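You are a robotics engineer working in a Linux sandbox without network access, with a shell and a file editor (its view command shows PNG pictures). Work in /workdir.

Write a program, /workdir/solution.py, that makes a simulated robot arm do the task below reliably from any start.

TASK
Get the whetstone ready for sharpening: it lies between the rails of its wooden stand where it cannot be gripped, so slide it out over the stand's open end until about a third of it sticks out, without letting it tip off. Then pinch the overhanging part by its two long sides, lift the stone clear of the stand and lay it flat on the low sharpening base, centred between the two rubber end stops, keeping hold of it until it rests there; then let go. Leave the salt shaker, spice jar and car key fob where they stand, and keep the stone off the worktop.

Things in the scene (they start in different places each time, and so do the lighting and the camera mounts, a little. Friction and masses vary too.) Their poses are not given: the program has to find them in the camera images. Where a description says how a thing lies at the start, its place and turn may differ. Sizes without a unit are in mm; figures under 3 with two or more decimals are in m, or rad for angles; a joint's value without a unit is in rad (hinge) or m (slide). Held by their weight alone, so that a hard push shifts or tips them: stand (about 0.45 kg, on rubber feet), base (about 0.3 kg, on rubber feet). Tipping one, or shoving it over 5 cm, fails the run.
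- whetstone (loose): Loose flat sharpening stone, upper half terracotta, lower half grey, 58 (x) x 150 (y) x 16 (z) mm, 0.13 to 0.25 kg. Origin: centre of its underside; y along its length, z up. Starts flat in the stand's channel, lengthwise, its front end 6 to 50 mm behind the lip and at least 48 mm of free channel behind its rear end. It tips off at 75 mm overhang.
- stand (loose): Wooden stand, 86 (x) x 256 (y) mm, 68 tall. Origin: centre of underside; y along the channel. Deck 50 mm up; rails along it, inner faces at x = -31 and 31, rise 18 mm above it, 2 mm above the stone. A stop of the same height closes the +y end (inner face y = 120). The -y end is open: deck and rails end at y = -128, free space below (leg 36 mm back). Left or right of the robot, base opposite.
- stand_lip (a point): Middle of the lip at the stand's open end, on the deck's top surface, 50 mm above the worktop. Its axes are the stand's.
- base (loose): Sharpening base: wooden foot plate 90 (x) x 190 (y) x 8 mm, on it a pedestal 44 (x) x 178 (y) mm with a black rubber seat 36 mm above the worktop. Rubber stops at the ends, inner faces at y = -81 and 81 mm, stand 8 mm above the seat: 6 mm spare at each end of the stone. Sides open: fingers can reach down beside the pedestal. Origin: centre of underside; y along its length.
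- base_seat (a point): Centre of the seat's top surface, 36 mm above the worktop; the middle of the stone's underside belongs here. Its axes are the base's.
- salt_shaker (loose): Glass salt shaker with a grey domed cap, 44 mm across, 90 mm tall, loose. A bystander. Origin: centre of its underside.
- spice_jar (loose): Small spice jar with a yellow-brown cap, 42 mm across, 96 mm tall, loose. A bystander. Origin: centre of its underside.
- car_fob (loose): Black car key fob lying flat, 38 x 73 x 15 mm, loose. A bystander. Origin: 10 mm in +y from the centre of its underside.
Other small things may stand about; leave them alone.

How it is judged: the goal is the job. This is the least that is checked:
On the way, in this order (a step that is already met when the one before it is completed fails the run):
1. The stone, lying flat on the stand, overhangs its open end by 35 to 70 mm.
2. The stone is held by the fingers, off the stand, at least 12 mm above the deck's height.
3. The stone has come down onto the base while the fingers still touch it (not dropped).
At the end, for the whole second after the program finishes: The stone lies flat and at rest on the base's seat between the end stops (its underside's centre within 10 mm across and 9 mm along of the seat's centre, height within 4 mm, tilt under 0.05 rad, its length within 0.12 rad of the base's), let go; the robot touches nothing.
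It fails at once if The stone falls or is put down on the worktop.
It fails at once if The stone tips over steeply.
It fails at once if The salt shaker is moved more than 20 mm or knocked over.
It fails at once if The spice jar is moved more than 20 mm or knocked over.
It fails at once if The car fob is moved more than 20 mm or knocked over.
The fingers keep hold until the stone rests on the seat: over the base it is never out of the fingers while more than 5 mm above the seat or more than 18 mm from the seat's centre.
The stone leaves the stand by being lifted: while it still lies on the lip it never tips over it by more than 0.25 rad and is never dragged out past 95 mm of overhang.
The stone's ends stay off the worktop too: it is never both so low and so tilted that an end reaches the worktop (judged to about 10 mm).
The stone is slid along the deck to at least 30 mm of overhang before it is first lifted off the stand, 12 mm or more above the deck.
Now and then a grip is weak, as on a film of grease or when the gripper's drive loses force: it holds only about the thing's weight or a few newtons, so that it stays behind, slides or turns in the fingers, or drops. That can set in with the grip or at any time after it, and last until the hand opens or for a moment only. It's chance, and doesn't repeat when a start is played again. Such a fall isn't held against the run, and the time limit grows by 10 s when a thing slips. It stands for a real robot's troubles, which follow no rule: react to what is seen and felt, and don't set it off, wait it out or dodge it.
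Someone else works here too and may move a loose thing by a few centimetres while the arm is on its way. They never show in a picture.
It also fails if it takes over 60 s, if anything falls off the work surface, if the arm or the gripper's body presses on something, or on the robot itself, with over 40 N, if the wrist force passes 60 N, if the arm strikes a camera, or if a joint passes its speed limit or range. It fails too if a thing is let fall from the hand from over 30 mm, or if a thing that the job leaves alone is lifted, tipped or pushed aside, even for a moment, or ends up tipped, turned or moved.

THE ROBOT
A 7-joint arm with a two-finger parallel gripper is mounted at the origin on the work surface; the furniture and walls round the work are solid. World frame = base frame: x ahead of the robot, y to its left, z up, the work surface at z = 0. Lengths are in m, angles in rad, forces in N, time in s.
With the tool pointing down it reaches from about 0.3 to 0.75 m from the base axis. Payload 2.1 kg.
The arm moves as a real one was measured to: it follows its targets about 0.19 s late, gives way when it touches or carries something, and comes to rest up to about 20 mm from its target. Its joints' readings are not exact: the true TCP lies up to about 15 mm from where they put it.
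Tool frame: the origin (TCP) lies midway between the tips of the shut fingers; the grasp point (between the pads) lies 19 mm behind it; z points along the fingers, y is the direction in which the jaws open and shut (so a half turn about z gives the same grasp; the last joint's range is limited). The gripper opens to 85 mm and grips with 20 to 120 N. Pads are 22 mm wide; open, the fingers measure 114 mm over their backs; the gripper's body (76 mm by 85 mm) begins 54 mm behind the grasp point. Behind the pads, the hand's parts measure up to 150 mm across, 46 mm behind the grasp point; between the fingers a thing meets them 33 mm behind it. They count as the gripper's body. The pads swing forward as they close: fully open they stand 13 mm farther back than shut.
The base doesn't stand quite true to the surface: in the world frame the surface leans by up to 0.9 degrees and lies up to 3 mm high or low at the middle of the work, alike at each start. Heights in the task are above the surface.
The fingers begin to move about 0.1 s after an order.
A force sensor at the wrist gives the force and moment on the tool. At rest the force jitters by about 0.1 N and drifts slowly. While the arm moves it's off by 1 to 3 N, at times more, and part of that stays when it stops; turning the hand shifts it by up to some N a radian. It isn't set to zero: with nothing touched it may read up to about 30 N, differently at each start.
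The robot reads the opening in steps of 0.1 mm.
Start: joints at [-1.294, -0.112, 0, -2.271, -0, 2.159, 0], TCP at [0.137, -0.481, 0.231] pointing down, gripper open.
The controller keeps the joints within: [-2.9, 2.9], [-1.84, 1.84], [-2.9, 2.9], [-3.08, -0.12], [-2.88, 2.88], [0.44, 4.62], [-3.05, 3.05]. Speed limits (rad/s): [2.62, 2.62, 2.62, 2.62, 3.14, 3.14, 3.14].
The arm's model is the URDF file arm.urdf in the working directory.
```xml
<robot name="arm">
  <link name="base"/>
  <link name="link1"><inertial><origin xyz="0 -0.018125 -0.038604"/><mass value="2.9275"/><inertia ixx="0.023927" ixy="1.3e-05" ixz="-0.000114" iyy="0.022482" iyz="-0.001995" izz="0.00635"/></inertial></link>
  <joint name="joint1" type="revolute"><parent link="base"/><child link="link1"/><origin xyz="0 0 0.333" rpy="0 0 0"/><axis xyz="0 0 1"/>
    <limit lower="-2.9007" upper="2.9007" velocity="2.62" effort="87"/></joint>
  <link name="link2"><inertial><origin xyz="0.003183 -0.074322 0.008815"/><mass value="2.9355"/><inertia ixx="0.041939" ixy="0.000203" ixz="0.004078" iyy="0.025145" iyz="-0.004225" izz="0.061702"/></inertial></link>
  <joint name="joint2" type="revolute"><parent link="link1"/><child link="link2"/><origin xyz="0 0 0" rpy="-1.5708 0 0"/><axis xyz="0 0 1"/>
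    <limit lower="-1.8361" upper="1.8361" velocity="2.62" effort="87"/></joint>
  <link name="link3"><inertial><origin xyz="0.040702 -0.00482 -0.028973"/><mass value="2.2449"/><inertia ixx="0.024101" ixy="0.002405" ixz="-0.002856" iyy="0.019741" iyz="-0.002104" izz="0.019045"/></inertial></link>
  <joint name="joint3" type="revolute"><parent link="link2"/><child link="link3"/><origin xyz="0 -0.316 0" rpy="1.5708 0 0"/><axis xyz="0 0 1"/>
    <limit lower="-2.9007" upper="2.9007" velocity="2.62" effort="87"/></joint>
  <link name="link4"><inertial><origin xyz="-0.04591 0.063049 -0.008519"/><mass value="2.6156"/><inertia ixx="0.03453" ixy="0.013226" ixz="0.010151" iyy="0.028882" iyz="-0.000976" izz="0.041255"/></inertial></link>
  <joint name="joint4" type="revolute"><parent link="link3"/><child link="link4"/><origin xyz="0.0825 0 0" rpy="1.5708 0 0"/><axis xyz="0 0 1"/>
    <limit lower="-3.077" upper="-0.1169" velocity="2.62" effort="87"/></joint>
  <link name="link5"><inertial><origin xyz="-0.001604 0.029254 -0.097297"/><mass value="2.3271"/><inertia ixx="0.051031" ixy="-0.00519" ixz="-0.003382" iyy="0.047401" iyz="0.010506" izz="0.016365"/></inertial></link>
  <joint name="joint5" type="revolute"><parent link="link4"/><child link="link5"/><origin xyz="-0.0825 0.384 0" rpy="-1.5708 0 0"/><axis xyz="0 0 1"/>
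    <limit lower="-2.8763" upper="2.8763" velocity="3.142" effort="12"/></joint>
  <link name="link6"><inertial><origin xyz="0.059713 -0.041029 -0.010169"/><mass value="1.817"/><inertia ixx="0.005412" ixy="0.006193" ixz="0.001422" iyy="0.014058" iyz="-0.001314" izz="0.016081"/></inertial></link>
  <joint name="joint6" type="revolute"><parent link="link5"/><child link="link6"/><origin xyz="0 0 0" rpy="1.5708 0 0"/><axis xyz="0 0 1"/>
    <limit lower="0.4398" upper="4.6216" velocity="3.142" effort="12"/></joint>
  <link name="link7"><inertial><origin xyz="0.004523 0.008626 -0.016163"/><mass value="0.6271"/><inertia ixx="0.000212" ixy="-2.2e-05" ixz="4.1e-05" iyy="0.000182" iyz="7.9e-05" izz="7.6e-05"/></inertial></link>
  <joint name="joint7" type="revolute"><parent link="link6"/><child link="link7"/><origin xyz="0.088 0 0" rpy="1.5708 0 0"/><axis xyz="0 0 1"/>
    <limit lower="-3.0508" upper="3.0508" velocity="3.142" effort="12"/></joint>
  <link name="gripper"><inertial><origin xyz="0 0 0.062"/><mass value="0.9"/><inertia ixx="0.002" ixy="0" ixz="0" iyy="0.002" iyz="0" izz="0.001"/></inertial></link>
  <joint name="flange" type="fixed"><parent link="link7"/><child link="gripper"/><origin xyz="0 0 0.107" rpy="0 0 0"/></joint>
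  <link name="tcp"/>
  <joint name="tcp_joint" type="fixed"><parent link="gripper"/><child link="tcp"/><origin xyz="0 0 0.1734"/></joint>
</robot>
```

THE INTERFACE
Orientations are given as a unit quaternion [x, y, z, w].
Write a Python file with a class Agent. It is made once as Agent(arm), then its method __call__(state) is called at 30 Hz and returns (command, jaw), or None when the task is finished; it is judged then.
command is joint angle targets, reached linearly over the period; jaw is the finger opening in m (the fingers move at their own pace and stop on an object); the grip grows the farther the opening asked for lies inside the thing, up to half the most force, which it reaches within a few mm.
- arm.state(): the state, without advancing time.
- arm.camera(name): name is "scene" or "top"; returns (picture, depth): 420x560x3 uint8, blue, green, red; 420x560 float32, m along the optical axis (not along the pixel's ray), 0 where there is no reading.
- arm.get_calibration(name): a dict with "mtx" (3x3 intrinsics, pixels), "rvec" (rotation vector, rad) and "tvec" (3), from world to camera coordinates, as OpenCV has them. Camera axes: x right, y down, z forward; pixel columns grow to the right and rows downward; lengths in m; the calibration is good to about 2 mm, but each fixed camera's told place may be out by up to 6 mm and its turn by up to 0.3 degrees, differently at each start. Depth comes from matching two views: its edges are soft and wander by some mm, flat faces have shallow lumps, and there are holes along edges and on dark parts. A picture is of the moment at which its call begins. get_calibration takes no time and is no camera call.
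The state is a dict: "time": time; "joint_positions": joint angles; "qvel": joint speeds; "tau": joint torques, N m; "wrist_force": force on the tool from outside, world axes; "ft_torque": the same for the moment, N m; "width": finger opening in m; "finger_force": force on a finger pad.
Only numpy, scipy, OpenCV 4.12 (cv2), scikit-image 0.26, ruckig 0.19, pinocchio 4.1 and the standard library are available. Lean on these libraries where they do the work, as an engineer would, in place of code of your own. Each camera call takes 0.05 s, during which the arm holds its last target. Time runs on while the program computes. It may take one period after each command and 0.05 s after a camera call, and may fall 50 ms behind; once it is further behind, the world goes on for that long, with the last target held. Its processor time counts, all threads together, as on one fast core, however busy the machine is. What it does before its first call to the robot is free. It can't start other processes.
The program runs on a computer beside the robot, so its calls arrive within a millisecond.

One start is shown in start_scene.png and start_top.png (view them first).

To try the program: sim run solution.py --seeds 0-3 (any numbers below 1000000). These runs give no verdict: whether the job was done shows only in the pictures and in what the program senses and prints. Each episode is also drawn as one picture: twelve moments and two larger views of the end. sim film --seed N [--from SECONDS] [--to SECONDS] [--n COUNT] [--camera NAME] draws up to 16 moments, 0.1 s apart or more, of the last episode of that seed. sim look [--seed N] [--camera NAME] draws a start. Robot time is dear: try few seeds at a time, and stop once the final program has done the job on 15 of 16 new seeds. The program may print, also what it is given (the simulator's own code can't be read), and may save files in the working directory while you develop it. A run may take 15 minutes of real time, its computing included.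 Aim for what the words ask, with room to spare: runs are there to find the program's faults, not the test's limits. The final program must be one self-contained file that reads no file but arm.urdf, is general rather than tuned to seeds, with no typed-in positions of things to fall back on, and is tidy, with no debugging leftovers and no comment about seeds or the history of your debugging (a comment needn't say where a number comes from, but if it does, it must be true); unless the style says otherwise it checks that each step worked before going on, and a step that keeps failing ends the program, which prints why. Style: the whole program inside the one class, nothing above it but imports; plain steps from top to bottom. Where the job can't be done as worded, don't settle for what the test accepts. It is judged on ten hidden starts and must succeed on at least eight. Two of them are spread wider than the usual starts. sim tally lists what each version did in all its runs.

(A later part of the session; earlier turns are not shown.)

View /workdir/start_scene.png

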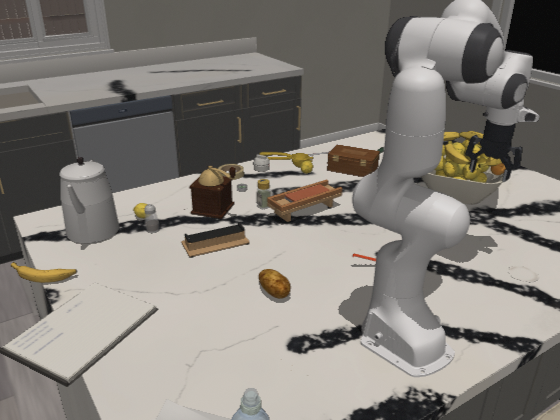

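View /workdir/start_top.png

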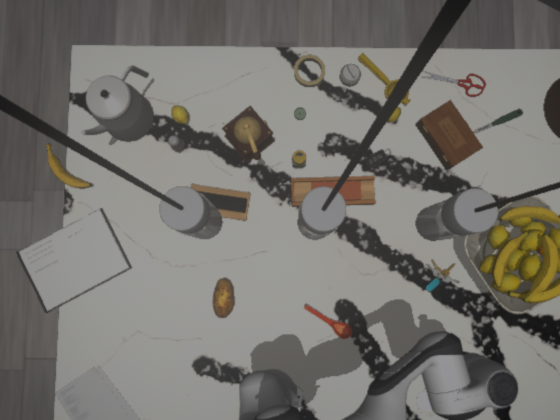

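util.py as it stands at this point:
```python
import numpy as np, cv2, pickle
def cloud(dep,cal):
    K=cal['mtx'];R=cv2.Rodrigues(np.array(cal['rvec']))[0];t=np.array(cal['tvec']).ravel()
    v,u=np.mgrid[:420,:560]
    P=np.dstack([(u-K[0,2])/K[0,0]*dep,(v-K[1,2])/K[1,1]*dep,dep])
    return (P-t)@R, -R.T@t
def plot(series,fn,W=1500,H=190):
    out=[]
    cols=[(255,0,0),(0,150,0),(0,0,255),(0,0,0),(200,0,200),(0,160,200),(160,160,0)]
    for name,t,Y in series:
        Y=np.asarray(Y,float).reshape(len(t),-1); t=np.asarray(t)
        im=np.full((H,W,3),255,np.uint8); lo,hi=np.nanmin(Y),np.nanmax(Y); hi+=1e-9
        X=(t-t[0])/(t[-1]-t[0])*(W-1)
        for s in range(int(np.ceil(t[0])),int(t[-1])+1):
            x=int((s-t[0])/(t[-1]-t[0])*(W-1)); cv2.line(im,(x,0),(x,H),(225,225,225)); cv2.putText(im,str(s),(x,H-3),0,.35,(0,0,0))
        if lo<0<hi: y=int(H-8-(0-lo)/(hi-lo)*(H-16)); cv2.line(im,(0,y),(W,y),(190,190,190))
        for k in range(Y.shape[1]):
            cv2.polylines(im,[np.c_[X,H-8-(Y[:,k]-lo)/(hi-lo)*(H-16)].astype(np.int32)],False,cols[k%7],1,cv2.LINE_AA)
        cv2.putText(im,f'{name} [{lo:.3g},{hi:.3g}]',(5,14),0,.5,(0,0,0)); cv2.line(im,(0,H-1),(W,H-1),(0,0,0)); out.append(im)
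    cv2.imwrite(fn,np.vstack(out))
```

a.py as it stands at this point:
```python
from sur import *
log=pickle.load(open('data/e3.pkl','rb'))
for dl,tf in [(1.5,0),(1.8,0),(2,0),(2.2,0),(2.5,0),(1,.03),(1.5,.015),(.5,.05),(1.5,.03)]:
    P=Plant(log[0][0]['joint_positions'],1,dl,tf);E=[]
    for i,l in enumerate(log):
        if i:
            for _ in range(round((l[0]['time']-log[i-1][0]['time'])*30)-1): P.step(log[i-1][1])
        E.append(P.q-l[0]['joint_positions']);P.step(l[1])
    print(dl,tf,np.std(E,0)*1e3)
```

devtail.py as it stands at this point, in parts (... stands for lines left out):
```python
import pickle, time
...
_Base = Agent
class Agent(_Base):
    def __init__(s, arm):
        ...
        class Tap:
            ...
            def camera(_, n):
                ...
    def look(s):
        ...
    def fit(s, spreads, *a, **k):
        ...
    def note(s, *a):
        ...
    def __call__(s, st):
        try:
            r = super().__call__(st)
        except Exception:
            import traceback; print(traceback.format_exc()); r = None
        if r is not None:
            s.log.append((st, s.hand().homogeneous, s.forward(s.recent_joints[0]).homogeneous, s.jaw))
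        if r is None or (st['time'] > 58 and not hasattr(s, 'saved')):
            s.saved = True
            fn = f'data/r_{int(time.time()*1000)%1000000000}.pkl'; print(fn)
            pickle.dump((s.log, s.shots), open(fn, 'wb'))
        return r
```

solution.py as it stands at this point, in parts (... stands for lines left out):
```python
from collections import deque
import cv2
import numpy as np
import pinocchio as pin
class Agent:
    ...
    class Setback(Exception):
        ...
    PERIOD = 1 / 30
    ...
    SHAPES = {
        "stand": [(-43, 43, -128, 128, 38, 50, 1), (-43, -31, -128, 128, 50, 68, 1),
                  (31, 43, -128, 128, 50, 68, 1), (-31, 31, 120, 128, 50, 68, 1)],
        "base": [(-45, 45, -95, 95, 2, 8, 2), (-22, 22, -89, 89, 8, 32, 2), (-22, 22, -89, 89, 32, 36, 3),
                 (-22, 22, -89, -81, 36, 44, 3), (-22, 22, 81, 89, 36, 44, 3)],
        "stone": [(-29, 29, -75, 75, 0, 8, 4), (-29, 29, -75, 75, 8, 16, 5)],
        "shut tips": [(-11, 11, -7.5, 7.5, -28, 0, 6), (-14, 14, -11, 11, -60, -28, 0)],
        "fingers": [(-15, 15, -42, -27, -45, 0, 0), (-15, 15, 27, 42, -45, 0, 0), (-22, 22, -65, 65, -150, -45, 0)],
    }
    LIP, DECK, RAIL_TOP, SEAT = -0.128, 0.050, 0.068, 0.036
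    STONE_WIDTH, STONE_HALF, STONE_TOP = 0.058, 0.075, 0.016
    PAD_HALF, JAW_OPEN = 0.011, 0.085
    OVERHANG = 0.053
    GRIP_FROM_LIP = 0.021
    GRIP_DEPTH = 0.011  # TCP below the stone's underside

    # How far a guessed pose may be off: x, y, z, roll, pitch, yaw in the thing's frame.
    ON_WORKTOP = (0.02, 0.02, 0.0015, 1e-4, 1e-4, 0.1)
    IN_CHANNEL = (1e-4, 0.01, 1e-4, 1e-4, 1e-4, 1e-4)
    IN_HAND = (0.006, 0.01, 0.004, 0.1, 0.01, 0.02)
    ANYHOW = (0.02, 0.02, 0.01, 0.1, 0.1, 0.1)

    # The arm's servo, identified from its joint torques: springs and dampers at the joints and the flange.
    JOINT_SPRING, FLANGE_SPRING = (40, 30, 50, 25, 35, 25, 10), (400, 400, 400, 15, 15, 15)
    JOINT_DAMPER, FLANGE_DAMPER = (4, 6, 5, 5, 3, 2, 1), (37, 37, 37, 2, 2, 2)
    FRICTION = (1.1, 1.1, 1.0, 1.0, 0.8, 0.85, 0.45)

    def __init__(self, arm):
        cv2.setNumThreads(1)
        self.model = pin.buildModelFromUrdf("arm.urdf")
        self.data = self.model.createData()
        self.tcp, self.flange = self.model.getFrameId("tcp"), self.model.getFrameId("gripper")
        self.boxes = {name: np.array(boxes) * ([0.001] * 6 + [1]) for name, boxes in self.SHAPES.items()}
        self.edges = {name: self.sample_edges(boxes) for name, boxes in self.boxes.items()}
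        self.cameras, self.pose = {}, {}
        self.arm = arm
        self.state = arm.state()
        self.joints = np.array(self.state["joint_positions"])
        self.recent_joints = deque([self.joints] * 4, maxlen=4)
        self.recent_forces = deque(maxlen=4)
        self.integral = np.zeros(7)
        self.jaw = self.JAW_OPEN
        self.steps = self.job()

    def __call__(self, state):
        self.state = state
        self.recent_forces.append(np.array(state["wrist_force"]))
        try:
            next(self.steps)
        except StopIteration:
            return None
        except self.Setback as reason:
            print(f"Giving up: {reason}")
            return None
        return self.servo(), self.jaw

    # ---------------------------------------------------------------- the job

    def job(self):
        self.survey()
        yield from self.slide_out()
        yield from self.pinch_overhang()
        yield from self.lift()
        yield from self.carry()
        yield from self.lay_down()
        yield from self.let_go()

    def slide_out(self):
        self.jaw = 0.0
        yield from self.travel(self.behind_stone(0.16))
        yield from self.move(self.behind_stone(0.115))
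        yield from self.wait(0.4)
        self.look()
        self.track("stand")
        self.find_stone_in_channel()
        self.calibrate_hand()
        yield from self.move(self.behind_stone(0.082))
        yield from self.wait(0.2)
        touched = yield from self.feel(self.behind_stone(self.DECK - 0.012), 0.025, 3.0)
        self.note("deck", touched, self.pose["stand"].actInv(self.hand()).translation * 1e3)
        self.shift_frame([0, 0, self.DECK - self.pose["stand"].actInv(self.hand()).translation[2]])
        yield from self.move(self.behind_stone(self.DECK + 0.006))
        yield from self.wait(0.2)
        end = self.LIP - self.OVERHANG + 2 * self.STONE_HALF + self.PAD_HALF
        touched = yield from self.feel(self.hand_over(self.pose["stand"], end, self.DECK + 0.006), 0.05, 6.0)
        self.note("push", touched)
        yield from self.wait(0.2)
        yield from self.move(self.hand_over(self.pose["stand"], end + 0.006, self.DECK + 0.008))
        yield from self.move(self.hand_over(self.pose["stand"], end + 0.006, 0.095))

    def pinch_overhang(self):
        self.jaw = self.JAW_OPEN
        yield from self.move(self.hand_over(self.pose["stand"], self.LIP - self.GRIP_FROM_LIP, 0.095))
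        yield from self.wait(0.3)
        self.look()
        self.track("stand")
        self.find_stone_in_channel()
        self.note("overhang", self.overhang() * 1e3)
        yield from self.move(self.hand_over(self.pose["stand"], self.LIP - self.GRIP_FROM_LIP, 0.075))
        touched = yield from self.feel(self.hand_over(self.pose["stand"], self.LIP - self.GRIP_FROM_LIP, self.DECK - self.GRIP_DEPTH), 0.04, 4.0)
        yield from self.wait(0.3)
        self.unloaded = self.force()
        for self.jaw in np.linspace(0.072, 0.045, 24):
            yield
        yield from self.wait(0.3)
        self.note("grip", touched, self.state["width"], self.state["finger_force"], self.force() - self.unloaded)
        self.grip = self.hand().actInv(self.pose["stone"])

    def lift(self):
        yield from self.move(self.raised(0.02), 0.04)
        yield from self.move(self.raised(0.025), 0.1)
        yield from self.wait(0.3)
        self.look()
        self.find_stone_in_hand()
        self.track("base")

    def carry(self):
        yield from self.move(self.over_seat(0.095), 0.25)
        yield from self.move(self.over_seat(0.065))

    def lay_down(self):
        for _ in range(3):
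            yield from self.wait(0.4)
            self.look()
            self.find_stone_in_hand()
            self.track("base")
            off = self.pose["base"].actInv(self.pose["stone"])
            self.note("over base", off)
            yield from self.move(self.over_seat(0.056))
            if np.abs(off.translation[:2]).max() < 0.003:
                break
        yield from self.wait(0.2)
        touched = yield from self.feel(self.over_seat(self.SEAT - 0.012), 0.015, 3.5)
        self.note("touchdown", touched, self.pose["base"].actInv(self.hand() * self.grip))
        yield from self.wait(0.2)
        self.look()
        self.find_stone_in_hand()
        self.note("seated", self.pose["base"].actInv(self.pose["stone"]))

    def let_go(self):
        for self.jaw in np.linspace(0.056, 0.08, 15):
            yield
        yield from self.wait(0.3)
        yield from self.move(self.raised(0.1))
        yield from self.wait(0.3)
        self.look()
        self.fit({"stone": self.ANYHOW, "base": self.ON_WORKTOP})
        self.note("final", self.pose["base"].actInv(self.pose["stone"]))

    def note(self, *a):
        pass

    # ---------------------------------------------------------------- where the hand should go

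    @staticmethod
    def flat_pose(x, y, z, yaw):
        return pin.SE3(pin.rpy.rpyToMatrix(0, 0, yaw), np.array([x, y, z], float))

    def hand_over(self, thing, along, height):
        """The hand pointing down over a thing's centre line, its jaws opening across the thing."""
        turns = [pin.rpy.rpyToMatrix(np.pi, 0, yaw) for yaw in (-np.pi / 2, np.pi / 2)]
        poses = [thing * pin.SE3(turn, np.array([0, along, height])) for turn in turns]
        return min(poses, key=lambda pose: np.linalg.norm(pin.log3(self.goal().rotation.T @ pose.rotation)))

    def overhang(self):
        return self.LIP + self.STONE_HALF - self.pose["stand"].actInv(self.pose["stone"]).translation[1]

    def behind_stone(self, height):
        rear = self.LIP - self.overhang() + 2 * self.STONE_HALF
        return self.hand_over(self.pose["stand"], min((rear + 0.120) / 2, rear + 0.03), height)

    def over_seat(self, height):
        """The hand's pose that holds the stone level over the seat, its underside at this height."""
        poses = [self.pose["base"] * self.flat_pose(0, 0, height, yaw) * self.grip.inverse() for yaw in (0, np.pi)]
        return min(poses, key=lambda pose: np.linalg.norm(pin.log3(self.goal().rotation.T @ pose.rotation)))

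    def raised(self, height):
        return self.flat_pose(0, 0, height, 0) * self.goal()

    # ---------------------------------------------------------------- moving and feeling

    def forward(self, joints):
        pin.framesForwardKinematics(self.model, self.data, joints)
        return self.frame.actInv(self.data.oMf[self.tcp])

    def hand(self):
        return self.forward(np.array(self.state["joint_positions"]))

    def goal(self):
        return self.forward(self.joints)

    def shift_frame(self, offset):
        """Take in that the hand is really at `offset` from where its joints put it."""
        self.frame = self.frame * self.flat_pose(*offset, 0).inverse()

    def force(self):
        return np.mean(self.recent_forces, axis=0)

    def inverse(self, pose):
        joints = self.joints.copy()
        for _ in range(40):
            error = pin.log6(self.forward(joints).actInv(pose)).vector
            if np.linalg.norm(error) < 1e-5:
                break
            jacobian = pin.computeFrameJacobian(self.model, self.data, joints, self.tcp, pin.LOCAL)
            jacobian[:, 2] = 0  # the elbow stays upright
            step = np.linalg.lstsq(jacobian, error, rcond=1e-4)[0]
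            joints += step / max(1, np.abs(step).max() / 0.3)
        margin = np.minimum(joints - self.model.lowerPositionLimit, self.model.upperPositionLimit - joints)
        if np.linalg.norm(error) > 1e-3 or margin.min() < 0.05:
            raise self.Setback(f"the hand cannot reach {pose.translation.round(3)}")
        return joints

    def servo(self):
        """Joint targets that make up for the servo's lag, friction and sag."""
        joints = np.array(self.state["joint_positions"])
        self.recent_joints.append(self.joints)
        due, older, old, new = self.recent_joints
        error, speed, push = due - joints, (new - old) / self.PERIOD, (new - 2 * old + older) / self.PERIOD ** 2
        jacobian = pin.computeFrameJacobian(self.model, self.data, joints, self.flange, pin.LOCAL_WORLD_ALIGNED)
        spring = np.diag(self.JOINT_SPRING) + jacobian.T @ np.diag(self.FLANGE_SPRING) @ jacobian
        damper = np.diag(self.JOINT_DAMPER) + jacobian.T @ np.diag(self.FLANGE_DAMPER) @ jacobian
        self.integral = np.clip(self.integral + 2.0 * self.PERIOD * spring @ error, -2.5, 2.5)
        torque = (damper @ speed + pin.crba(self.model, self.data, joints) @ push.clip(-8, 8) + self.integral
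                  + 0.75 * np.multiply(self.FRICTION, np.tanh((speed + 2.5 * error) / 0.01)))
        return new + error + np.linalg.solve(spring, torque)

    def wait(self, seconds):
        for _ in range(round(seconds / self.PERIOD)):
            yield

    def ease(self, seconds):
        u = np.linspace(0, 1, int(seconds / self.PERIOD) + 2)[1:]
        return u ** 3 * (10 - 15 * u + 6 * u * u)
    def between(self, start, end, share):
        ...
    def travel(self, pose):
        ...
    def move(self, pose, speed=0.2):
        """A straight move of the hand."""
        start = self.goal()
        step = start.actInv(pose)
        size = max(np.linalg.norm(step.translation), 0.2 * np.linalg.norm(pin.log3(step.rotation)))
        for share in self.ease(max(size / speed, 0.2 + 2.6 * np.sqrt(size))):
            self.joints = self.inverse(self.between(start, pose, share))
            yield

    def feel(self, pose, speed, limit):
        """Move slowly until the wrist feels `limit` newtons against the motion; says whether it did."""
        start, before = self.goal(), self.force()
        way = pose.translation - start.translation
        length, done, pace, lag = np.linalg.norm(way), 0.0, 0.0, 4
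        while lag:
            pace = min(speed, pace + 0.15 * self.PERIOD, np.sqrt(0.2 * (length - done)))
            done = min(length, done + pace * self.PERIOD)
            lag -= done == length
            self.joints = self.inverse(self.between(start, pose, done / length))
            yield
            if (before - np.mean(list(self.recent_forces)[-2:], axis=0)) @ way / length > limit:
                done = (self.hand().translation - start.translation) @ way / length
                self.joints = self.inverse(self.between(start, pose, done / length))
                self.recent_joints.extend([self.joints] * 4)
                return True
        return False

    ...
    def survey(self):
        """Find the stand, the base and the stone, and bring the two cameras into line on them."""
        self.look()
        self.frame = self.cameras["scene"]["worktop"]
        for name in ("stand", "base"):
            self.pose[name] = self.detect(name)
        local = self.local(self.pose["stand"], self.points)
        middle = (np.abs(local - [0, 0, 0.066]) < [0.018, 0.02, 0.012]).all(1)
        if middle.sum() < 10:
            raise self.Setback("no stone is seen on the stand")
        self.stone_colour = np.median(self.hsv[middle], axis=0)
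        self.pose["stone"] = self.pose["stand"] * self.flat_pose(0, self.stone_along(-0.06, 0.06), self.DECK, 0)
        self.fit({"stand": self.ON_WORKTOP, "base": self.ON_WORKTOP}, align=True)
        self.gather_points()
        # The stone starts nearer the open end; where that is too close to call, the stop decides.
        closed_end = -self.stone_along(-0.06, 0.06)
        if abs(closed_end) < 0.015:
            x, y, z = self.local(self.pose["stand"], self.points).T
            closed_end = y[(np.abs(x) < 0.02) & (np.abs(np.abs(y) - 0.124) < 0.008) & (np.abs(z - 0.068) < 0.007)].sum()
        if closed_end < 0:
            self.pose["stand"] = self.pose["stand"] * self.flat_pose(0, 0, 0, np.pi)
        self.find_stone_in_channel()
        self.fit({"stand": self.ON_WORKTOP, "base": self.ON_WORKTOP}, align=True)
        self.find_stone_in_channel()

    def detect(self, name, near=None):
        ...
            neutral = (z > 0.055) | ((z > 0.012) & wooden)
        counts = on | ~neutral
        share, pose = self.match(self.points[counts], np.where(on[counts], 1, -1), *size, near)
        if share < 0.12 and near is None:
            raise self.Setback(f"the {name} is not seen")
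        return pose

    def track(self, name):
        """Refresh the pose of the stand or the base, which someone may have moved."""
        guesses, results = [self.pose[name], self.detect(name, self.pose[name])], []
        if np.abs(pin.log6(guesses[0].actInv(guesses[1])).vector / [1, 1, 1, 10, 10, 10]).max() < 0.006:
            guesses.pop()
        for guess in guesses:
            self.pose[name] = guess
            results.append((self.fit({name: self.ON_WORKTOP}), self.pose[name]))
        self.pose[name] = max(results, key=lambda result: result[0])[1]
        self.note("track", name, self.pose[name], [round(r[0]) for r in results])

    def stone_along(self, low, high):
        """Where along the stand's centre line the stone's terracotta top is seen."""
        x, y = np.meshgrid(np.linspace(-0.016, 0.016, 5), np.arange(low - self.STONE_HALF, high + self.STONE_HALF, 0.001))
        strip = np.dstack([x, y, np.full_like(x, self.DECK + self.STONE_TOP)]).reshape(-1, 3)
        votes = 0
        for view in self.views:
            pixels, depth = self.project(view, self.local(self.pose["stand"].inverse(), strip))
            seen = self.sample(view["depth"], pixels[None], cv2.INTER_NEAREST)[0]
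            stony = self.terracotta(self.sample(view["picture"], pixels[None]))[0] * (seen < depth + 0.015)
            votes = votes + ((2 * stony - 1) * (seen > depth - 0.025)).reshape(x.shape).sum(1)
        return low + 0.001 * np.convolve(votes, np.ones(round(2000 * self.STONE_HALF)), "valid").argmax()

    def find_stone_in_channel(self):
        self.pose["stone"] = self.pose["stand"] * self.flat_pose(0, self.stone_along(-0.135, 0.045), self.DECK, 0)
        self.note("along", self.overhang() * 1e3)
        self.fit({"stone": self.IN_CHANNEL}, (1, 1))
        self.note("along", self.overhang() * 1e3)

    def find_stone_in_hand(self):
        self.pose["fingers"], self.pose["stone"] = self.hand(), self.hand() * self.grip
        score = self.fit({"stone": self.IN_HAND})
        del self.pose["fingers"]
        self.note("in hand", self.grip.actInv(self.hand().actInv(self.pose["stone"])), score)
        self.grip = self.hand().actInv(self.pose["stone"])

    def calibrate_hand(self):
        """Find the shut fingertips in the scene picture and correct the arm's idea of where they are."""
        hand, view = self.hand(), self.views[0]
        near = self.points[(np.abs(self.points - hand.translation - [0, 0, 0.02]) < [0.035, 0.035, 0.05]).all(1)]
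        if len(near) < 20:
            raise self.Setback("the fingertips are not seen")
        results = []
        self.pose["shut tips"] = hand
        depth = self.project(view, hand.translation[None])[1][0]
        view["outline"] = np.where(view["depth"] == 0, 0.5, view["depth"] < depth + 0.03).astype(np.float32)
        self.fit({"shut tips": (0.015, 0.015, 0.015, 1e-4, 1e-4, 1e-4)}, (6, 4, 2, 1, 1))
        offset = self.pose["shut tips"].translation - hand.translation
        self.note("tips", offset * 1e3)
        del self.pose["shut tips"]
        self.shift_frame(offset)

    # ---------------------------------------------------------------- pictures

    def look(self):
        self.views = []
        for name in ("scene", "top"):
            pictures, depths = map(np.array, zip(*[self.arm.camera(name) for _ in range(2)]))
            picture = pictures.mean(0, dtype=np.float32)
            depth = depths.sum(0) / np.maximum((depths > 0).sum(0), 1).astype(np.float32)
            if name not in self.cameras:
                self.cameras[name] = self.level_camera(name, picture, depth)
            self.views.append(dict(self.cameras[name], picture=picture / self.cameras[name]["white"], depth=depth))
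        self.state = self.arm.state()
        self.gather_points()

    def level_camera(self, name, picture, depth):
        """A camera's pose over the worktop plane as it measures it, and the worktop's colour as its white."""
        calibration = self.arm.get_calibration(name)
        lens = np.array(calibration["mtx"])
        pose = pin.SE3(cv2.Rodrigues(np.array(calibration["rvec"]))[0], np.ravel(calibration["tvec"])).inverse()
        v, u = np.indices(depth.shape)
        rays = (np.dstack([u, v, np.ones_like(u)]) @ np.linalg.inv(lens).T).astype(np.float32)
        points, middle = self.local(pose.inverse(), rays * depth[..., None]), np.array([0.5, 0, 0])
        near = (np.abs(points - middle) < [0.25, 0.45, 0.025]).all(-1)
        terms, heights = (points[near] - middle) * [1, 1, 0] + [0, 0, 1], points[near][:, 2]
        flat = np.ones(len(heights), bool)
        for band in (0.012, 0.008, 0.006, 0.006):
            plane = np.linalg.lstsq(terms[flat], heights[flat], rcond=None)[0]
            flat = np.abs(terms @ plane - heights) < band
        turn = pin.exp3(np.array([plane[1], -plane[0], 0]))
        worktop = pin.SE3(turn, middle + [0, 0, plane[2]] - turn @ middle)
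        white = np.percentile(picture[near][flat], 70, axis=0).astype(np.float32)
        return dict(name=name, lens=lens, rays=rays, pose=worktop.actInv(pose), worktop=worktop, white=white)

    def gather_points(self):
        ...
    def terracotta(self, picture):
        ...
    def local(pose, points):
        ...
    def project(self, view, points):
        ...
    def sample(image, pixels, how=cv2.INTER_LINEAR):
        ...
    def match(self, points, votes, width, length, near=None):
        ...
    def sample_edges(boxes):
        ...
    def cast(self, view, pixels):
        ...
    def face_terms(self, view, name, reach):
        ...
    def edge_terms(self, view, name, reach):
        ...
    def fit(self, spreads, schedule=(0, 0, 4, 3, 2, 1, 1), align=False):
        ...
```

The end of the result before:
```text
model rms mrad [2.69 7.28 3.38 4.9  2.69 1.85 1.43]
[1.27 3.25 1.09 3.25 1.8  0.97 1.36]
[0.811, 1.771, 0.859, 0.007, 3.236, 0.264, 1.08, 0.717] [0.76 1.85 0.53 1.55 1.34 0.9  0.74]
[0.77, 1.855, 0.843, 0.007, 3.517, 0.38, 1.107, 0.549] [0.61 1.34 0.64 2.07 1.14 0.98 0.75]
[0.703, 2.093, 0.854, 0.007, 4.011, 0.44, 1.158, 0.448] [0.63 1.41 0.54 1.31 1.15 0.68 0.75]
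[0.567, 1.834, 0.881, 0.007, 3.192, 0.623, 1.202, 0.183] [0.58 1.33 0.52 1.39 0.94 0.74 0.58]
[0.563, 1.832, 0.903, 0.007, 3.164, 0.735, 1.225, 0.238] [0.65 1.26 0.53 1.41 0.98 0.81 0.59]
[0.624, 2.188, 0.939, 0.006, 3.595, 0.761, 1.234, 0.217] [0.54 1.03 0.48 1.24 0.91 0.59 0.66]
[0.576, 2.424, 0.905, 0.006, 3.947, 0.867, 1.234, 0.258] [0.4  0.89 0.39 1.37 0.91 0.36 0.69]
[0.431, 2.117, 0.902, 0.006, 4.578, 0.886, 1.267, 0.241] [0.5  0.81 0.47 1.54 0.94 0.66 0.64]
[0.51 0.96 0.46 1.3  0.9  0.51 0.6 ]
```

```bash
cd /workdir; cat > a.py <<'E'
from util import *
np.set_printoptions(precision=3,suppress=True,linewidth=150)
for f in ('data/r_224018845.pkl','data/r_224017257.pkl'):
    log,shots=pickle.load(open(f,'rb'))
    F=np.array([l[0]['wrist_force'] for l in log]);M=np.array([l[0]['ft_torque'] for l in log]);t=np.array([l[0]['time'] for l in log])
    for i in range(12,len(t)):
        dF=F[i]-F[i-12:i-6].mean(0);dM=M[i]-M[i-12:i-6].mean(0)
        if dF[2]>3 and t[i]>5: print(round(t[i],2),dF,dM,log[i][1][:3,0])
E
python3 a.py
```

```text
6.42 [-4.586  1.977 16.533] [0.554 1.474 0.017] [-0.108 -0.994 -0.   ]
6.45 [-3.813  0.796  5.419] [0.226 1.067 0.016] [-0.108 -0.994 -0.   ]
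6.48 [-3.202  0.933  7.444] [0.183 0.872 0.02 ] [-0.108 -0.994 -0.   ]
6.52 [-2.876  1.135  6.133] [0.235 0.812 0.006] [-0.108 -0.994 -0.   ]
24.86 [-2.022 -1.509  3.54 ] [0.051 0.464 0.168] [-0.221 -0.975 -0.001]
24.89 [-2.325 -1.128  5.955] [0.06  0.712 0.154] [-0.221 -0.975 -0.001]
24.92 [-2.854 -0.957  5.219] [0.114 0.827 0.104] [-0.221 -0.975 -0.001]
24.96 [-1.483 -0.177  3.129] [0.199 0.471 0.175] [-0.221 -0.975 -0.001]
26.79 [-1.634 -0.294  3.061] [ 0.007  0.003 -0.007] [-0.23  -0.973 -0.004]
26.82 [-0.825 -1.059  3.276] [-0.013 -0.017 -0.023] [-0.23  -0.973 -0.004]
6.88 [-0.591 -0.899  7.894] [-0.234  0.171 -0.006] [-0.218 -0.976  0.001]
6.92 [-3.297 -2.625  6.461] [-0.685  1.112  0.019] [-0.218 -0.976  0.001]
6.95 [-2.879 -2.699  7.566] [-0.807  0.922  0.005] [-0.218 -0.976  0.001]
6.98 [-2.65  -2.401  5.628] [-0.596  0.933  0.014] [-0.218 -0.976  0.001]
16.0 [-3.571 -0.736  4.018] [-0.044  1.033  0.081] [-0.215 -0.977  0.   ]
16.07 [-3.192 -0.572  3.152] [-0.1    0.776  0.083] [-0.215 -0.977 -0.   ]
16.1 [-3.988 -0.327  3.798] [0.064 1.081 0.107] [-0.214 -0.977 -0.   ]
23.43 [-2.784  0.809 12.684] [0.374 0.951 0.031] [-0.199 -0.98   0.006]
23.47 [-4.036  1.328  6.109] [0.474 1.143 0.062] [-0.199 -0.98   0.006]
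23.5 [-3.093  1.608  5.943] [0.492 0.885 0.069] [-0.199 -0.98   0.006]
23.53 [-3.337  1.112  5.778] [0.379 0.974 0.075] [-0.199 -0.98   0.006]
23.57 [-2.9    1.123  5.508] [0.424 0.925 0.058] [-0.199 -0.98   0.006]
23.6 [-2.761  1.228  5.56 ] [0.455 0.913 0.061] [-0.199 -0.98   0.006]
23.63 [-2.813  1.187  5.358] [0.416 0.935 0.076] [-0.199 -0.98   0.006]
23.87 [-2.352  1.076  3.526] [0.378 0.768 0.071] [-0.199 -0.98   0.006]
```

```bash
cd /workdir; cp solution.py v1.py; python3 - <<'E'
s=open('solution.py').read()
def sub(a,b,new):
    global s
    i=s.index(a);j=s.index(b,i);s=s[:i]+new+s[j:]
def rep(a,b):
    global s
    assert a in s,a
    s=s.replace(a,b)
sub('    # How far a guessed','    def __init__','''    # How far a guessed pose may be off: x, y, z, roll, pitch, yaw in the thing's frame.
    ON_WORKTOP = (0.02, 0.02, 0.0015, 1e-4, 1e-4, 0.1)
    UNMOVED = (0.002, 0.002, 0.001, 1e-4, 1e-4, 0.004)
    IN_HAND = (0.003, 0.003, 0.0015, 0.004, 0.003, 0.008)
    SLIPPED = (0.003, 0.01, 0.005, 0.05, 0.003, 0.008)
    LYING = (0.02, 0.02, 0.003, 0.03, 0.02, 0.1)

    # The arm's servo, identified from its joint torques: springs and dampers at the joints and the flange.
    JOINT_SPRING, FLANGE_SPRING = (40, 30, 50, 25, 35, 25, 10), (400, 400, 400, 15, 15, 15)
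    JOINT_DAMPER, FLANGE_DAMPER = (4, 6, 5, 5, 3, 2, 1), (37, 37, 37, 2, 2, 2)
    FRICTION = (1.0, 1.15, 0.8, 0.95, 0.68, 0.85, 0.45)
    ROTOR_INERTIA = (0.2, 0.25, 0.1, 0.1, 0.06, 0.035, 0.035)
    SENSOR_BEHIND_TCP = 0.28

''')
rep('''deque([self.joints] * 4, maxlen=4)
        self.recent_forces = deque(maxlen=4)''','''deque([self.joints] * 5, maxlen=5)
        self.recent_loads = deque(maxlen=5)''')
rep('self.recent_forces.append(np.array(state["wrist_force"]))','self.recent_loads.append(np.r_[state["wrist_force"], state["ft_torque"]])')
rep('''        self.jaw = self.JAW_OPEN
        self.steps''','''        self.jaw = self.JAW_OPEN
        self.grip = None  # the stone's pose in the hand, while it is held
        self.steps''')
rep('''    GRIP_DEPTH = 0.011  # TCP below the stone's underside
''','''    GRIP_DEPTH = 0.011  # TCP below the stone's underside
    PAD_BEHIND_TCP = 0.021
    JAW_FIRM = 0.045
    HOVER = 0.058  # the stone's underside, just clear of the end stops
''')
sub('    def job(self)','    def note(','''    def job(self):
        self.survey()
        yield from self.slide_out()
        for _ in range(4):
            try:
                yield from self.pinch()
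                yield from self.lift()
                yield from self.carry()
                yield from self.lay_down()
                yield from self.let_go()
                self.check_seated()
                print("The stone lies on the base.")
                return
            except self.Setback as reason:
                print(f"Trying again: {reason}")
            yield from self.recover()
        raise self.Setback("the stone could not be laid on the base in four tries")

    def slide_out(self):
        """Put the shut fingertips in the channel behind the stone and push it out over the lip."""
        for _ in range(4):
            self.jaw = 0.0
            yield from self.travel(self.behind_stone(0.15))
            yield from self.move(self.behind_stone(0.115))
            yield from self.look_when_still()
            self.find_stone_in_channel()
            self.find_fingertips()
            if (yield from self.enter_channel()):
                yield from self.push()
            else:
                print("The fingertips missed the channel.")
            yield from self.move(self.hand_at_height(0.1))
            if self.overhang() > 0:
                self.jaw = self.JAW_OPEN
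                yield from self.move(self.hand_over(self.pose["stand"], self.LIP - self.GRIP_FROM_LIP, 0.1), 0.25)
                yield from self.look_when_still()
                self.find_stone_in_channel()
                if self.overhang() > self.OVERHANG - 0.01:
                    return
        raise self.Setback("the stone could not be slid out over the lip")

    def enter_channel(self):
        """Feel down for the deck, which also tells how high the fingertips really are."""
        yield from self.move(self.behind_stone(0.08))
        yield from self.wait(0.15)
        touched = yield from self.feel(self.behind_stone(self.DECK - 0.012), 0.022, 2.5)
        error = self.DECK - self.pose["stand"].actInv(self.hand()).translation[2]
        self.note("deck", touched, error * 1e3)
        if not touched or error < -0.01:
            return False
        self.shift_frame([0, 0, error])
        yield from self.move(self.behind_stone(self.DECK + 0.006))
        yield from self.wait(0.15)
        return True

    def push(self):
        stand, end = self.pose["stand"], self.LIP - self.OVERHANG + 2 * self.STONE_HALF + self.PAD_HALF
        if (yield from self.feel(self.hand_over(stand, end, self.DECK + 0.006), 0.05, 5.0)):
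            print("The stone jammed in the channel.")
        yield from self.wait(0.1)
        reached = stand.actInv(self.hand()).translation[1]
        self.pose["stone"] = stand * self.flat_pose(0, reached - self.PAD_HALF - self.STONE_HALF, self.DECK, 0)
        self.note("pushed", self.overhang() * 1e3)
        yield from self.move(self.hand_over(stand, reached + 0.006, self.DECK + 0.009))

    def pinch(self):
        """Come down round the stone with open fingers and shut them on its long sides."""
        target = self.grip_pose()
        self.jaw = self.JAW_OPEN
        if np.linalg.norm(self.goal().translation[:2] - target.translation[:2]) > 0.01:
            yield from self.move(self.at_height(target, self.goal().translation[2]))
        yield from self.move(self.at_height(target, self.pose["stone"].translation[2] + 0.022))
        yield from self.wait(0.1)
        if (yield from self.feel(target, 0.035, 3.5)):
            raise self.Setback("a finger came down on something")
        yield from self.wait(0.15)
        before, across = self.load(), target.rotation[:, 1]
        for self.jaw in [*np.linspace(0.072, 0.054, 18), *[self.JAW_FIRM] * 12]:
            yield
            # Give way to the finger that touches first.
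            side = (self.load(2) - before)[:3] @ across
            target = self.flat_pose(*across * 0.00015 * np.clip(side - np.clip(side, -0.5, 0.5), -4, 4), 0) * target
            self.joints = self.inverse(target)
        self.grip = self.hand().actInv(self.pose["stone"])
        self.note("grip", self.state["width"], self.state["finger_force"], self.load() - before, self.grip)
        # The pads have centred and squared the stone, so its sideways offset is the arm's own error.
        self.shift_frame(self.grip.translation[1] * across)
        self.grip.translation[1] = 0
        self.pick_place = self.goal()
        self.check_grip()

    def lift(self):
        """Lift just clear of the rails and see that the whole stone has come along."""
        yield from self.move(self.hand_at_height(self.goal().translation[2] + 0.022), 0.035)
        yield from self.look_when_still(0.15)
        self.find_stone_in_hand()
        self.track("base")

    def carry(self):
        start, height = self.held_stone(), self.carrying_height()
        self.note("carry", height)
        yield from self.move(self.hand_at_height(self.goal().translation[2] + height - start.translation[2]))
        self.pick_place = None
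        yield from self.move(self.over_seat(height), 0.25)
        yield from self.move(self.over_seat(self.HOVER))

    def lay_down(self):
        """Line the stone up over the seat by sight, and lower it until the seat bears it."""
        nudge = 0.0
        for _ in range(5):
            yield from self.look_when_still()
            self.find_stone_in_hand()
            self.track("base")
            off = self.pose["base"].actInv(self.held_stone()).translation
            self.note("over base", self.pose["base"].actInv(self.held_stone()))
            yield from self.move(self.over_seat(self.HOVER if np.hypot(*off[:2]) > 0.012 else self.HOVER - 0.006, nudge))
            if np.hypot(*off[:2]) > 0.012:
                continue
            yield from self.wait(0.2)
            before = self.load()
            touched = yield from self.feel(self.over_seat(self.SEAT - 0.01, nudge), 0.014, 3.0)
            height = self.pose["base"].actInv(self.held_stone()).translation[2] - self.SEAT
            yield from self.wait(0.15)
            contact = self.pose["base"].actInv(self.contact_point(self.load(3) - before))[1]
            self.look()
            self.find_stone_in_hand()
            self.track("base")
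            off = self.pose["base"].actInv(self.held_stone()).translation - [0, 0, self.SEAT]
            self.note("touchdown", touched, height * 1e3, contact * 1e3, off * 1e3)
            on_stop = (height + off[2]) / 2 > 0.005
            if touched and not on_stop and abs(off[0]) < 0.006 and abs(off[1]) < 0.008:
                return
            if on_stop and abs(off[1]) < 0.005:
                nudge -= 0.005 * np.sign(contact)
            print("The stone did not come down between the stops.")
            yield from self.move(self.hand_at_height(self.goal().translation[2] + 0.016))
        raise self.Setback("the stone does not go between the stops")

    def let_go(self):
        self.grip = None
        width = self.state["width"]
        for self.jaw in np.linspace(width, min(width + 0.022, self.JAW_OPEN), 12):
            yield
        yield from self.wait(0.25)
        yield from self.move(self.hand_at_height(max(self.goal().translation[2] + 0.03, 0.12)))
        yield from self.look_when_still(0.2)

    def check_seated(self):
        self.fit({"stone": self.LYING, "base": self.UNMOVED})
        seat = self.pose["base"].actInv(self.pose["stone"])
        off, agreement = seat.translation - [0, 0, self.SEAT], self.stone_agreement([self.pose["stone"]])[0]
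        self.note("final", seat, agreement)
        if (np.abs(off) > [0.008, 0.007, 0.004]).any() or abs(seat.rotation[0, 1]) > 0.08 or agreement < 0:
            raise self.Setback("the stone is not on the middle of the seat")

    # ---------------------------------------------------------------- when the grip fails

    def check_grip(self):
        if self.grip is not None and abs(self.state["width"] - self.STONE_WIDTH) > 0.006:
            raise self.Setback("the stone is not between the fingers")

    def recover(self):
        yield from self.wait(0.1)
        for _ in range(6):
            self.look()
            self.fit({})
            self.grip = None
            yield from self.wait(0.3)
        raise self.Setback("no recovery")

''')
rep('''    def over_seat(self, height):
        """The hand's pose that holds the stone level over the seat, its underside at this height."""
        poses = [self.pose["base"] * self.flat_pose(0, 0, height, yaw) * self.grip.inverse() for yaw in (0, np.pi)]
        return min(poses, key=lambda pose: np.linalg.norm(pin.log3(self.goal().rotation.T @ pose.rotation)))

    def raised(self, height):
        return self.flat_pose(0, 0, height, 0) * self.goal()
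''','''    def grip_pose(self):
        return self.hand_over(self.pose["stand"], self.LIP - self.GRIP_FROM_LIP, self.DECK - self.GRIP_DEPTH)

    def over_seat(self, height, along=0.0):
        """The hand's pose that holds the stone level over the seat, its underside at this height."""
        return self.least_turn([self.pose["base"] * self.flat_pose(0, along, height, yaw) * self.grip.inverse()
                                for yaw in (0, np.pi)])

    def least_turn(self, poses):
        return min(poses, key=lambda pose: np.linalg.norm(pin.log3(self.goal().rotation.T @ pose.rotation)))

    @staticmethod
    def at_height(pose, height):
        return pin.SE3(pose.rotation, np.r_[pose.translation[:2], height])

    def hand_at_height(self, height):
        return self.at_height(self.goal(), height)

    def held_stone(self):
        return self.hand() * self.grip

    def carrying_height(self):
        """The height at which the stone and the fingers clear what stands on the way to the base."""
        start, end = self.held_stone(), self.over_seat(0) * self.grip
        on_way = np.zeros(len(self.skyline), bool)
        for share in np.linspace(0, 1, 12):
            on_way |= (np.abs(self.local(self.between(start, end, share), self.skyline)[:, :2]) < [0.06, 0.09]).all(1)
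        tallest = np.sort(np.r_[[self.RAIL_TOP] * 20, self.skyline[on_way, 2]])[-20]
        return max(tallest + 0.02, start.translation[2])
''')
rep('''        poses = [thing * pin.SE3(turn, np.array([0, along, height])) for turn in turns]
        return min(poses, key=lambda pose: np.linalg.norm(pin.log3(self.goal().rotation.T @ pose.rotation)))
''','''        return self.least_turn([thing * pin.SE3(turn, np.array([0, along, height])) for turn in turns])
''')
sub('    def force(self)','    def wait(','''    def load(self, samples=5):
        """Force and moment on the tool, averaged over the last few periods."""
        return np.mean(list(self.recent_loads)[-samples:], axis=0)

    def contact_point(self, load):
        """Where an upward contact force acts, at the height of the fingertips."""
        tip = self.hand().translation
        moment = load[3:] - np.cross([0, 0, -self.SENSOR_BEHIND_TCP], load[:3])
        return tip + np.array([-moment[1], moment[0], 0]) / max(load[2], 1.0)

    def inverse(self, pose):
        """Joint angles for a pose. Joint 3 does the turning where the shoulder would hide the hand from the camera."""
        (x, y, _), camera = pose.translation, self.cameras["scene"]["pose"].translation
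        clear = np.arctan2(camera[1], camera[0]) - 1.85
        swivel = np.clip(np.arctan2(y, x) - clear, -1.1, 0) * np.clip((0.85 - np.hypot(x, y)) / 0.3, 0, 1)
        joints = self.joints + (swivel - self.joints[2]) * np.array([-1, 0, 1, 0, 0, 0, 0])
        for _ in range(60):
            error = pin.log6(self.forward(joints).actInv(pose)).vector
            if np.linalg.norm(error) < 1e-5:
                break
            jacobian = pin.computeFrameJacobian(self.model, self.data, joints, self.tcp, pin.LOCAL)
            jacobian[:, 2] = 0
            step = np.linalg.lstsq(jacobian, error, rcond=1e-4)[0]
            joints += step / max(1, np.abs(step).max() / 0.3)
        margin = np.minimum(joints - self.model.lowerPositionLimit, self.model.upperPositionLimit - joints)
        if np.linalg.norm(error) > 1e-3 or margin.min() < 0.05:
            raise self.Setback(f"the hand cannot reach {pose.translation.round(3)}")
        return joints

    def servo(self):
        """Joint targets that make up for the servo's lag, friction and sag."""
        joints = np.array(self.state["joint_positions"])
        self.recent_joints.append(self.joints)
        plan = np.array(self.recent_joints)
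        speeds = np.diff(plan, axis=0) / self.PERIOD
        acceleration = np.clip((speeds[-1] - speeds[-2]) / self.PERIOD, -8, 8)
        error, speed_error = 0.25 * plan[0] + 0.75 * plan[1] - joints, speeds[0] - self.state["qvel"]
        jacobian = pin.computeFrameJacobian(self.model, self.data, joints, self.flange, pin.LOCAL_WORLD_ALIGNED)
        spring = np.diag(self.JOINT_SPRING) + jacobian.T @ np.diag(self.FLANGE_SPRING) @ jacobian
        damper = np.diag(self.JOINT_DAMPER) + jacobian.T @ np.diag(self.FLANGE_DAMPER) @ jacobian
        inertia = pin.crba(self.model, self.data, joints) + np.diag(self.ROTOR_INERTIA)
        self.integral = np.clip(self.integral + 2.0 * self.PERIOD * spring @ error, -2.5, 2.5)
        torque = (1.2 * inertia @ acceleration + damper @ (speeds[-1] + 0.6 * speed_error) + self.integral
                  + 0.85 * np.multiply(self.FRICTION, np.tanh((speeds[-1] + 4 * error) / 0.007)))
        return self.joints + 0.5 * error + np.linalg.solve(spring, torque)

''')
rep('''            self.joints = self.inverse(self.between(start, pose, share))
            yield
''','''            self.joints = self.inverse(self.between(start, pose, share))
            yield
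            self.check_grip()
''')
rep('self.goal(), self.force()','self.goal(), self.load()')
rep('(before - np.mean(list(self.recent_forces)[-2:], axis=0)) @ way','(before - self.load(2))[:3] @ way')
rep('[self.joints] * 4)','[self.joints] * 5)')
rep('''        self.find_stone_in_channel()
        self.fit({"stand": self.ON_WORKTOP, "base": self.ON_WORKTOP}, align=True)
        self.find_stone_in_channel()
''','''        self.pose["stone"] = self.pose["stand"] * self.flat_pose(0, self.stone_along(-0.06, 0.06), self.DECK, 0)
        self.fit({"stand": self.ON_WORKTOP, "base": self.ON_WORKTOP}, align=True)
        self.skyline = self.points[(self.points[:, 2] > self.RAIL_TOP) & (self.points[:, 2] < 0.19)]
''')
sub('    def track(self','    def stone_along','''    def track(self, name):
        """Refresh the pose of the stand or the base, which someone may have moved."""
        known, rough = self.pose[name], self.detect(name, self.pose[name])
        score = self.fit({name: self.UNMOVED}, (3, 2, 1, 1))
        stayed = self.pose[name]
        self.note("track", name, stayed, score)
        if np.abs(pin.log6(known.actInv(rough)).vector / [1, 1, 1, 10, 10, 10]).max() > 0.006:
            self.pose[name] = rough
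            other = self.fit({name: self.ON_WORKTOP})
            self.note("   alt", self.pose[name], other)
            if other < score + 0.05 * abs(score) + 20:
                self.pose[name] = stayed

''')
sub('    def find_stone_in_channel','    # ---------------------------------------------------------------- pictures','''    def find_stone_in_channel(self):
        on_stand = self.pose["stand"].actInv(self.pose["stone"])
        self.track("stand")
        self.pose["stone"] = self.pose["stand"] * self.flat_pose(0, self.stone_along(-0.135, 0.045), self.DECK, 0)
        self.note("overhang", self.overhang() * 1e3)

    def stone_agreement(self, poses):
        """For each pose, the share of the stone's top that is seen there, less the share seen not to be."""
        x, y = np.meshgrid(np.linspace(-0.02, 0.02, 4), np.linspace(-0.069, 0.069, 16))
        top = np.c_[x.ravel(), y.ravel(), np.full(x.size, self.STONE_TOP), np.ones(x.size)]
        points = np.einsum("nij,kj->nki", np.array([pose.homogeneous[:3] for pose in poses]), top)
        total = 0
        for view in self.views:
            pixels, depth = self.project(view, points.reshape(-1, 3))
            pixels = pixels.reshape(len(poses), -1, 2)
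            seen = self.sample(view["depth"], pixels, cv2.INTER_NEAREST)
            error, stony = seen - depth.reshape(seen.shape), self.terracotta(self.sample(view["picture"], pixels))
            total = total + (stony * np.exp(-(error / 0.012) ** 2) - (error > 0.018)).mean(1)
        return total

    def find_stone_in_hand(self):
        """Refresh the stone's pose in the hand; it is a setback if the stone has turned or slid there."""
        self.check_grip()
        hand, pad = self.hand(), np.array([0, 0, -self.PAD_BEHIND_TCP])
        self.pose["fingers"], self.pose["stone"] = hand, self.held_stone()
        self.fit({"stone": self.IN_HAND}, (3, 2, 1, 1))
        firm = self.pose["stone"]
        turns = [pin.rpy.rpyToMatrix(0, angle, 0) for angle in np.arange(-1.6, 1.61, 0.06)]
        slides = [self.flat_pose(0, along, down, 0) for along in np.arange(-4, 5) * 0.007 for down in (0, -0.006)]
        poses = [firm] + [hand * pin.SE3(turn, pad - turn @ pad) * self.grip * slide for turn in turns for slide in slides]
        agreement = self.stone_agreement(poses)
        self.pose["stone"] = poses[agreement.argmax()]
        slipped = agreement.max() > max(1.25 * agreement[0], agreement[0] + 0.1)
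        self.note("in hand", self.grip.actInv(hand.actInv(firm)), agreement[0], agreement.max(), firm.actInv(self.pose["stone"]))
        if slipped:
            self.fit({"stone": self.SLIPPED})
            change = firm.actInv(self.pose["stone"])
            self.note("slipped", change)
            slipped = abs(change.rotation[2, 1]) > 0.07 or np.linalg.norm(change.translation) > 0.007
        if not slipped:
            self.pose["stone"] = firm
        del self.pose["fingers"]
        self.grip = hand.actInv(self.pose["stone"])
        if slipped:
            raise self.Setback("the stone has slipped in the fingers")

    def find_fingertips(self):
        """Find the shut fingertips in the scene picture and correct the arm's idea of where they are."""
        hand, view = self.hand(), self.views[0]
        depth = self.project(view, hand.translation[None])[1][0]
        view["outline"] = np.where(view["depth"] == 0, 0.5, view["depth"] < depth + 0.03).astype(np.float32)
        self.pose["shut tips"] = hand
        score = self.fit({"shut tips": (0.015, 0.015, 0.015, 1e-4, 1e-4, 1e-4)}, (6, 4, 2, 1, 1))
        offset = self.pose.pop("shut tips").translation - hand.translation
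        self.note("tips", offset * 1e3, score)
        self.shift_frame(offset)

''')
rep('''    def look(self):
''','''    def look_when_still(self, seconds=0.3):
        yield from self.wait(seconds)
        self.look()

    def look(self):
''')
open('solution.py','w').write(s)
E
sed -i 's/s.recent_joints\[0\]/s.recent_joints[1]/; s/(getattr(s,.grip.,None) or pin.SE3.Identity())/(pin.SE3.Identity() if s.grip is None else s.grip)/' devtail.py
cat solution.py devtail.py > dev.py; sim run dev.py --seeds 7-10
```

```text
seed 7: ran (27.15 s, 1.45 s of it while the program computed)
  peaks (forces smoothed over 0.04 s; joint_speed as a share of its limit): {'wrist_N': 9.17, 'joint_speed': 0.65}
  printed:
      4.1 track stand [ 502.4 -164.7   -1.5    0.     0.  -136.1] 879.0248
      4.1    alt [ 509.8 -166.6   -7.8   -0.     0.  -309.5] 236.6088
      4.1 overhang -21.0
      4.1 tips [-7.2  7.  -9.2] 41.5599
      6.4 deck True -2.8716
      9.3 pushed 52.5285
     12.2 track stand [ 502.5 -163.7   -1.4    0.1    0.  -139.8] 1017.1613
     12.2    alt [ 542.5 -227.4   23.5   -0.    -0.  -373.7] -876.1528
     12.2 overhang 48.0
     15.5 grip 0.057 63.8688 [ 0.1 -0.2  0.1 -0.   0.  -0. ] [  -47.7    -0.    -10.5  3141.4    -0.4 -1570.2]
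     16.4 in hand [ 3.1 -5.8 -0.4  0.8  1.5 -4.5] 0.4075 0.5616 [ -3.1  12.6  -0.7 -20.8  -1.5   4.5]
     16.4 slipped [ 0.2 -0.5  0.  -1.9  0.4  4. ]
     16.4 track base [528.4 185.6  -0.1   0.   -0.  152.2] 1668.8315
     16.4 carry 0.1405
     20.9 in hand [-5.8 -6.7  2.  -0.8  3.4  4.8] 0.5169 0.5169 [ 0.  0.  0. -0.  0.  0.]
     20.9 track base [529.2 186.1  -0.1   0.   -0.  156.8] 863.3087
     20.9 over base [-6.5 -7.7 60.7 -1.8  4.  -1.1]
     23.5 in hand [-0.7 -0.8  0.1 -0.   2.3  3.8] 0.5588 0.6108 [  0.8  28.6  -1.4 -20.   -2.3  -4. ]
     23.5 track base [528.  185.9  -0.5   0.   -0.  157.2] 697.3772
     23.5    alt [528.  185.9  -0.5   0.   -0.  159. ] 698.1969
     23.5 touchdown True -0.6857 39.5133 [ 0.6 -0.9 -0.2]
     25.7 final [-0.8  3.1 36.9 38.  51.3 15.8] 0.8119
    The stone lies on the base.
    data/r_224369767.pkl
seed 8: ran (20.88 s, 0.98 s of it while the program computed)
  peaks (forces smoothed over 0.04 s; joint_speed as a share of its limit): {'wrist_N': 8.67, 'joint_speed': 0.62}
  printed:
      4.2 track stand [444.8  98.3  -1.4  -0.   -0.  140.2] 1278.1758
      4.2 overhang -22.0
      4.2 tips [-5.1  3.4  6.1] 41.2008
      6.4 deck True -5.4819
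      9.4 pushed 52.9552
     12.2 track stand [444.2 100.7  -0.9  -0.   -0.  141.6] 1698.0653
     12.2 overhang 50.0
     15.4 grip 0.0569 63.8683 [-0.3  0.1  2.7  0.   0.2  0. ] [  -45.7    -1.1   -10.4  3139.7    -1.7 -1571.6]
     16.4 in hand [ 0.7 -9.1  1.1  0.4  1.7  3. ] 0.3993 0.5358 [ -0.7   8.9  -2.  -20.4  -1.7  -3. ]
     16.4 slipped [  9.9  -8.9  -6.3 -18.8  -0.7 -15.5]
    Trying again: the stone has slipped in the fingers
    Giving up: no recovery
    data/r_224368390.pkl
seed 9: ran (27.71 s, 1.51 s of it while the program computed)
  peaks (forces smoothed over 0.04 s; joint_speed as a share of its limit): {'wrist_N': 14.06, 'joint_speed': 0.64}; upsets: ['base was moved 22 mm at 18.6 s']
  printed:
      4.1 track stand [ 436.  -189.    -2.3    0.     0.   141.3] 930.8214
      4.1 overhang -31.0
      4.1 tips [-6.9  9.  -3.3] 46.1247
      6.4 deck True -3.0101
      9.6 pushed 52.8662
     12.4 track stand [ 434.2 -188.2   -1.6    0.     0.   135.7] 1049.6214
     12.4    alt [ 434.  -188.2   -1.5    0.     0.   134.7] 1043.6628
     12.4 overhang 47.0
     15.7 grip 0.057 63.7556 [-0.5 -0.3  0.8 -0.1  0.2  0. ] [  -49.3    -0.1   -10.6 -3140.4    -0.8 -1570.5]
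     16.6 in hand [ 1.7 -1.8  0.3  5.   2.7 -9.9] 0.3178 0.5419 [-1.7  2.4 -4.3 34.9 -2.7  9.9]
     16.6 slipped [ 0.7  0.7 -2.  37.1 -0.9  9.4]
     16.6 track base [446.9 141.8  -0.7  -0.   -0.  208. ] 2414.737
     16.6 carry 0.0941
     20.5 in hand [-6.9 -7.6  4.5  4.6  2.8 11.4] 0.7176 0.7176 [ 0.  0.  0. -0. -0.  0.]
     20.5 track base [428.5 131.7  -0.7   0.   -0.  212.2] 1011.9101
     20.5    alt [428.5 131.5  -0.3  -0.    0.  226.8] 1010.9395
     20.5 over base [13.4 -2.1 62.7  3.3  3.8  6.1]
     21.7 in hand [ 0.3 -0.4 -0.1  2.7  2.7  3.5] 0.7579 0.8149 [ -0.2   0.2  -0.7 -22.7  -2.7  -3.6]
     21.7 track base [428.  131.4  -0.3  -0.   -0.  213.9] 981.4537
     21.7 over base [ 0.9 -0.2 57.3  3.6  3.1  2.6]
     24.1 in hand [-0.8  0.4  0.2  6.9  2.7 -0.2] 0.8103 0.9235 [  0.8   6.5  -1.1 -26.9  -2.6   0. ]
     24.1 track base [427.9 130.9  -1.    0.   -0.  214. ] 841.1187
     24.1 touchdown True 0.3406 94.6255 [-0.1  0.9  2.1]
     26.3 final [-0.9  0.6 37.9 18.2 35.6 14.6] 0.8437
    The stone lies on the base.
    data/r_224371884.pkl
seed 10: ran (26.4 s, 1.47 s of it while the program computed)
  peaks (forces smoothed over 0.04 s; joint_speed as a share of its limit): {'wrist_N': 6.52, 'joint_speed': 0.57}
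  printed:
      4.3 track stand [ 597.5   84.3   -0.5    0.    -0.  -176.3] 1145.539
      4.3 overhang -44.0
      4.3 tips [-11.5   8.1  -2.4] 25.4487
      6.6 deck True -2.8073
     10.0 pushed 52.7488
     12.8 track stand [ 597.7   83.6   -0.2    0.    -0.  -174.7] 1239.2356
     12.8 overhang 47.0
     16.0 grip 0.0569 64.3267 [ 0.5  0.1  0.8  0.1  0.  -0. ] [  -48.9    -0.8   -10.2 -3141.2    -0.6 -1570.5]
     17.0 in hand [ 9.8 -6.5 -3.9 -2.7  3.1 -0.1] 0.3004 0.4316 [ -9.8   6.3   2.9 -17.3  -3.1   0.1]
     17.0 slipped [ -0.3  -3.5   0.4 -13.8  -0.4  -6.7]
     17.0 track base [ 562.1 -267.9    0.5    0.    -0.   167.9] 1882.2077
     17.0 carry 0.0923
     20.4 in hand [-2.8  2.2  3.3  0.6  1.2  6.7] 0.3974 0.4767 [ 2.9 12.4 -1.1 39.4 -1.2 -6.6]
     20.4 track base [ 561.9 -266.7    0.7    0.    -0.   166.4] 622.0244
     20.4 over base [-2.4  1.  61.2  2.2  1.   7.1]
     22.8 in hand [-0.9  0.4  0.3 -2.5  0.2  0.2] 0.5372 0.5372 [ 0.  0.  0. -0.  0.  0.]
     22.8 track base [ 560.8 -266.9   -0.6    0.    -0.   159. ] 477.143
     22.8    alt [ 573.7 -266.1  -10.5   -0.    -0.    90.8] 204.749
     22.8 touchdown True 0.9973 -67.8104 [0.2 0.4 2.7]
     24.9 final [-0.1  2.9 37.   6.9 32.3 21.4] 0.5253
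    The stone lies on the base.
    data/r_224362506.pkl
seed 7 drawn, picture: /workdir/pics/film_20_7.png
seed 8 drawn, picture: /workdir/pics/film_20_8.png
seed 9 drawn, picture: /workdir/pics/film_20_9.png
seed 10 drawn, picture: /workdir/pics/film_20_10.png
4 run
```

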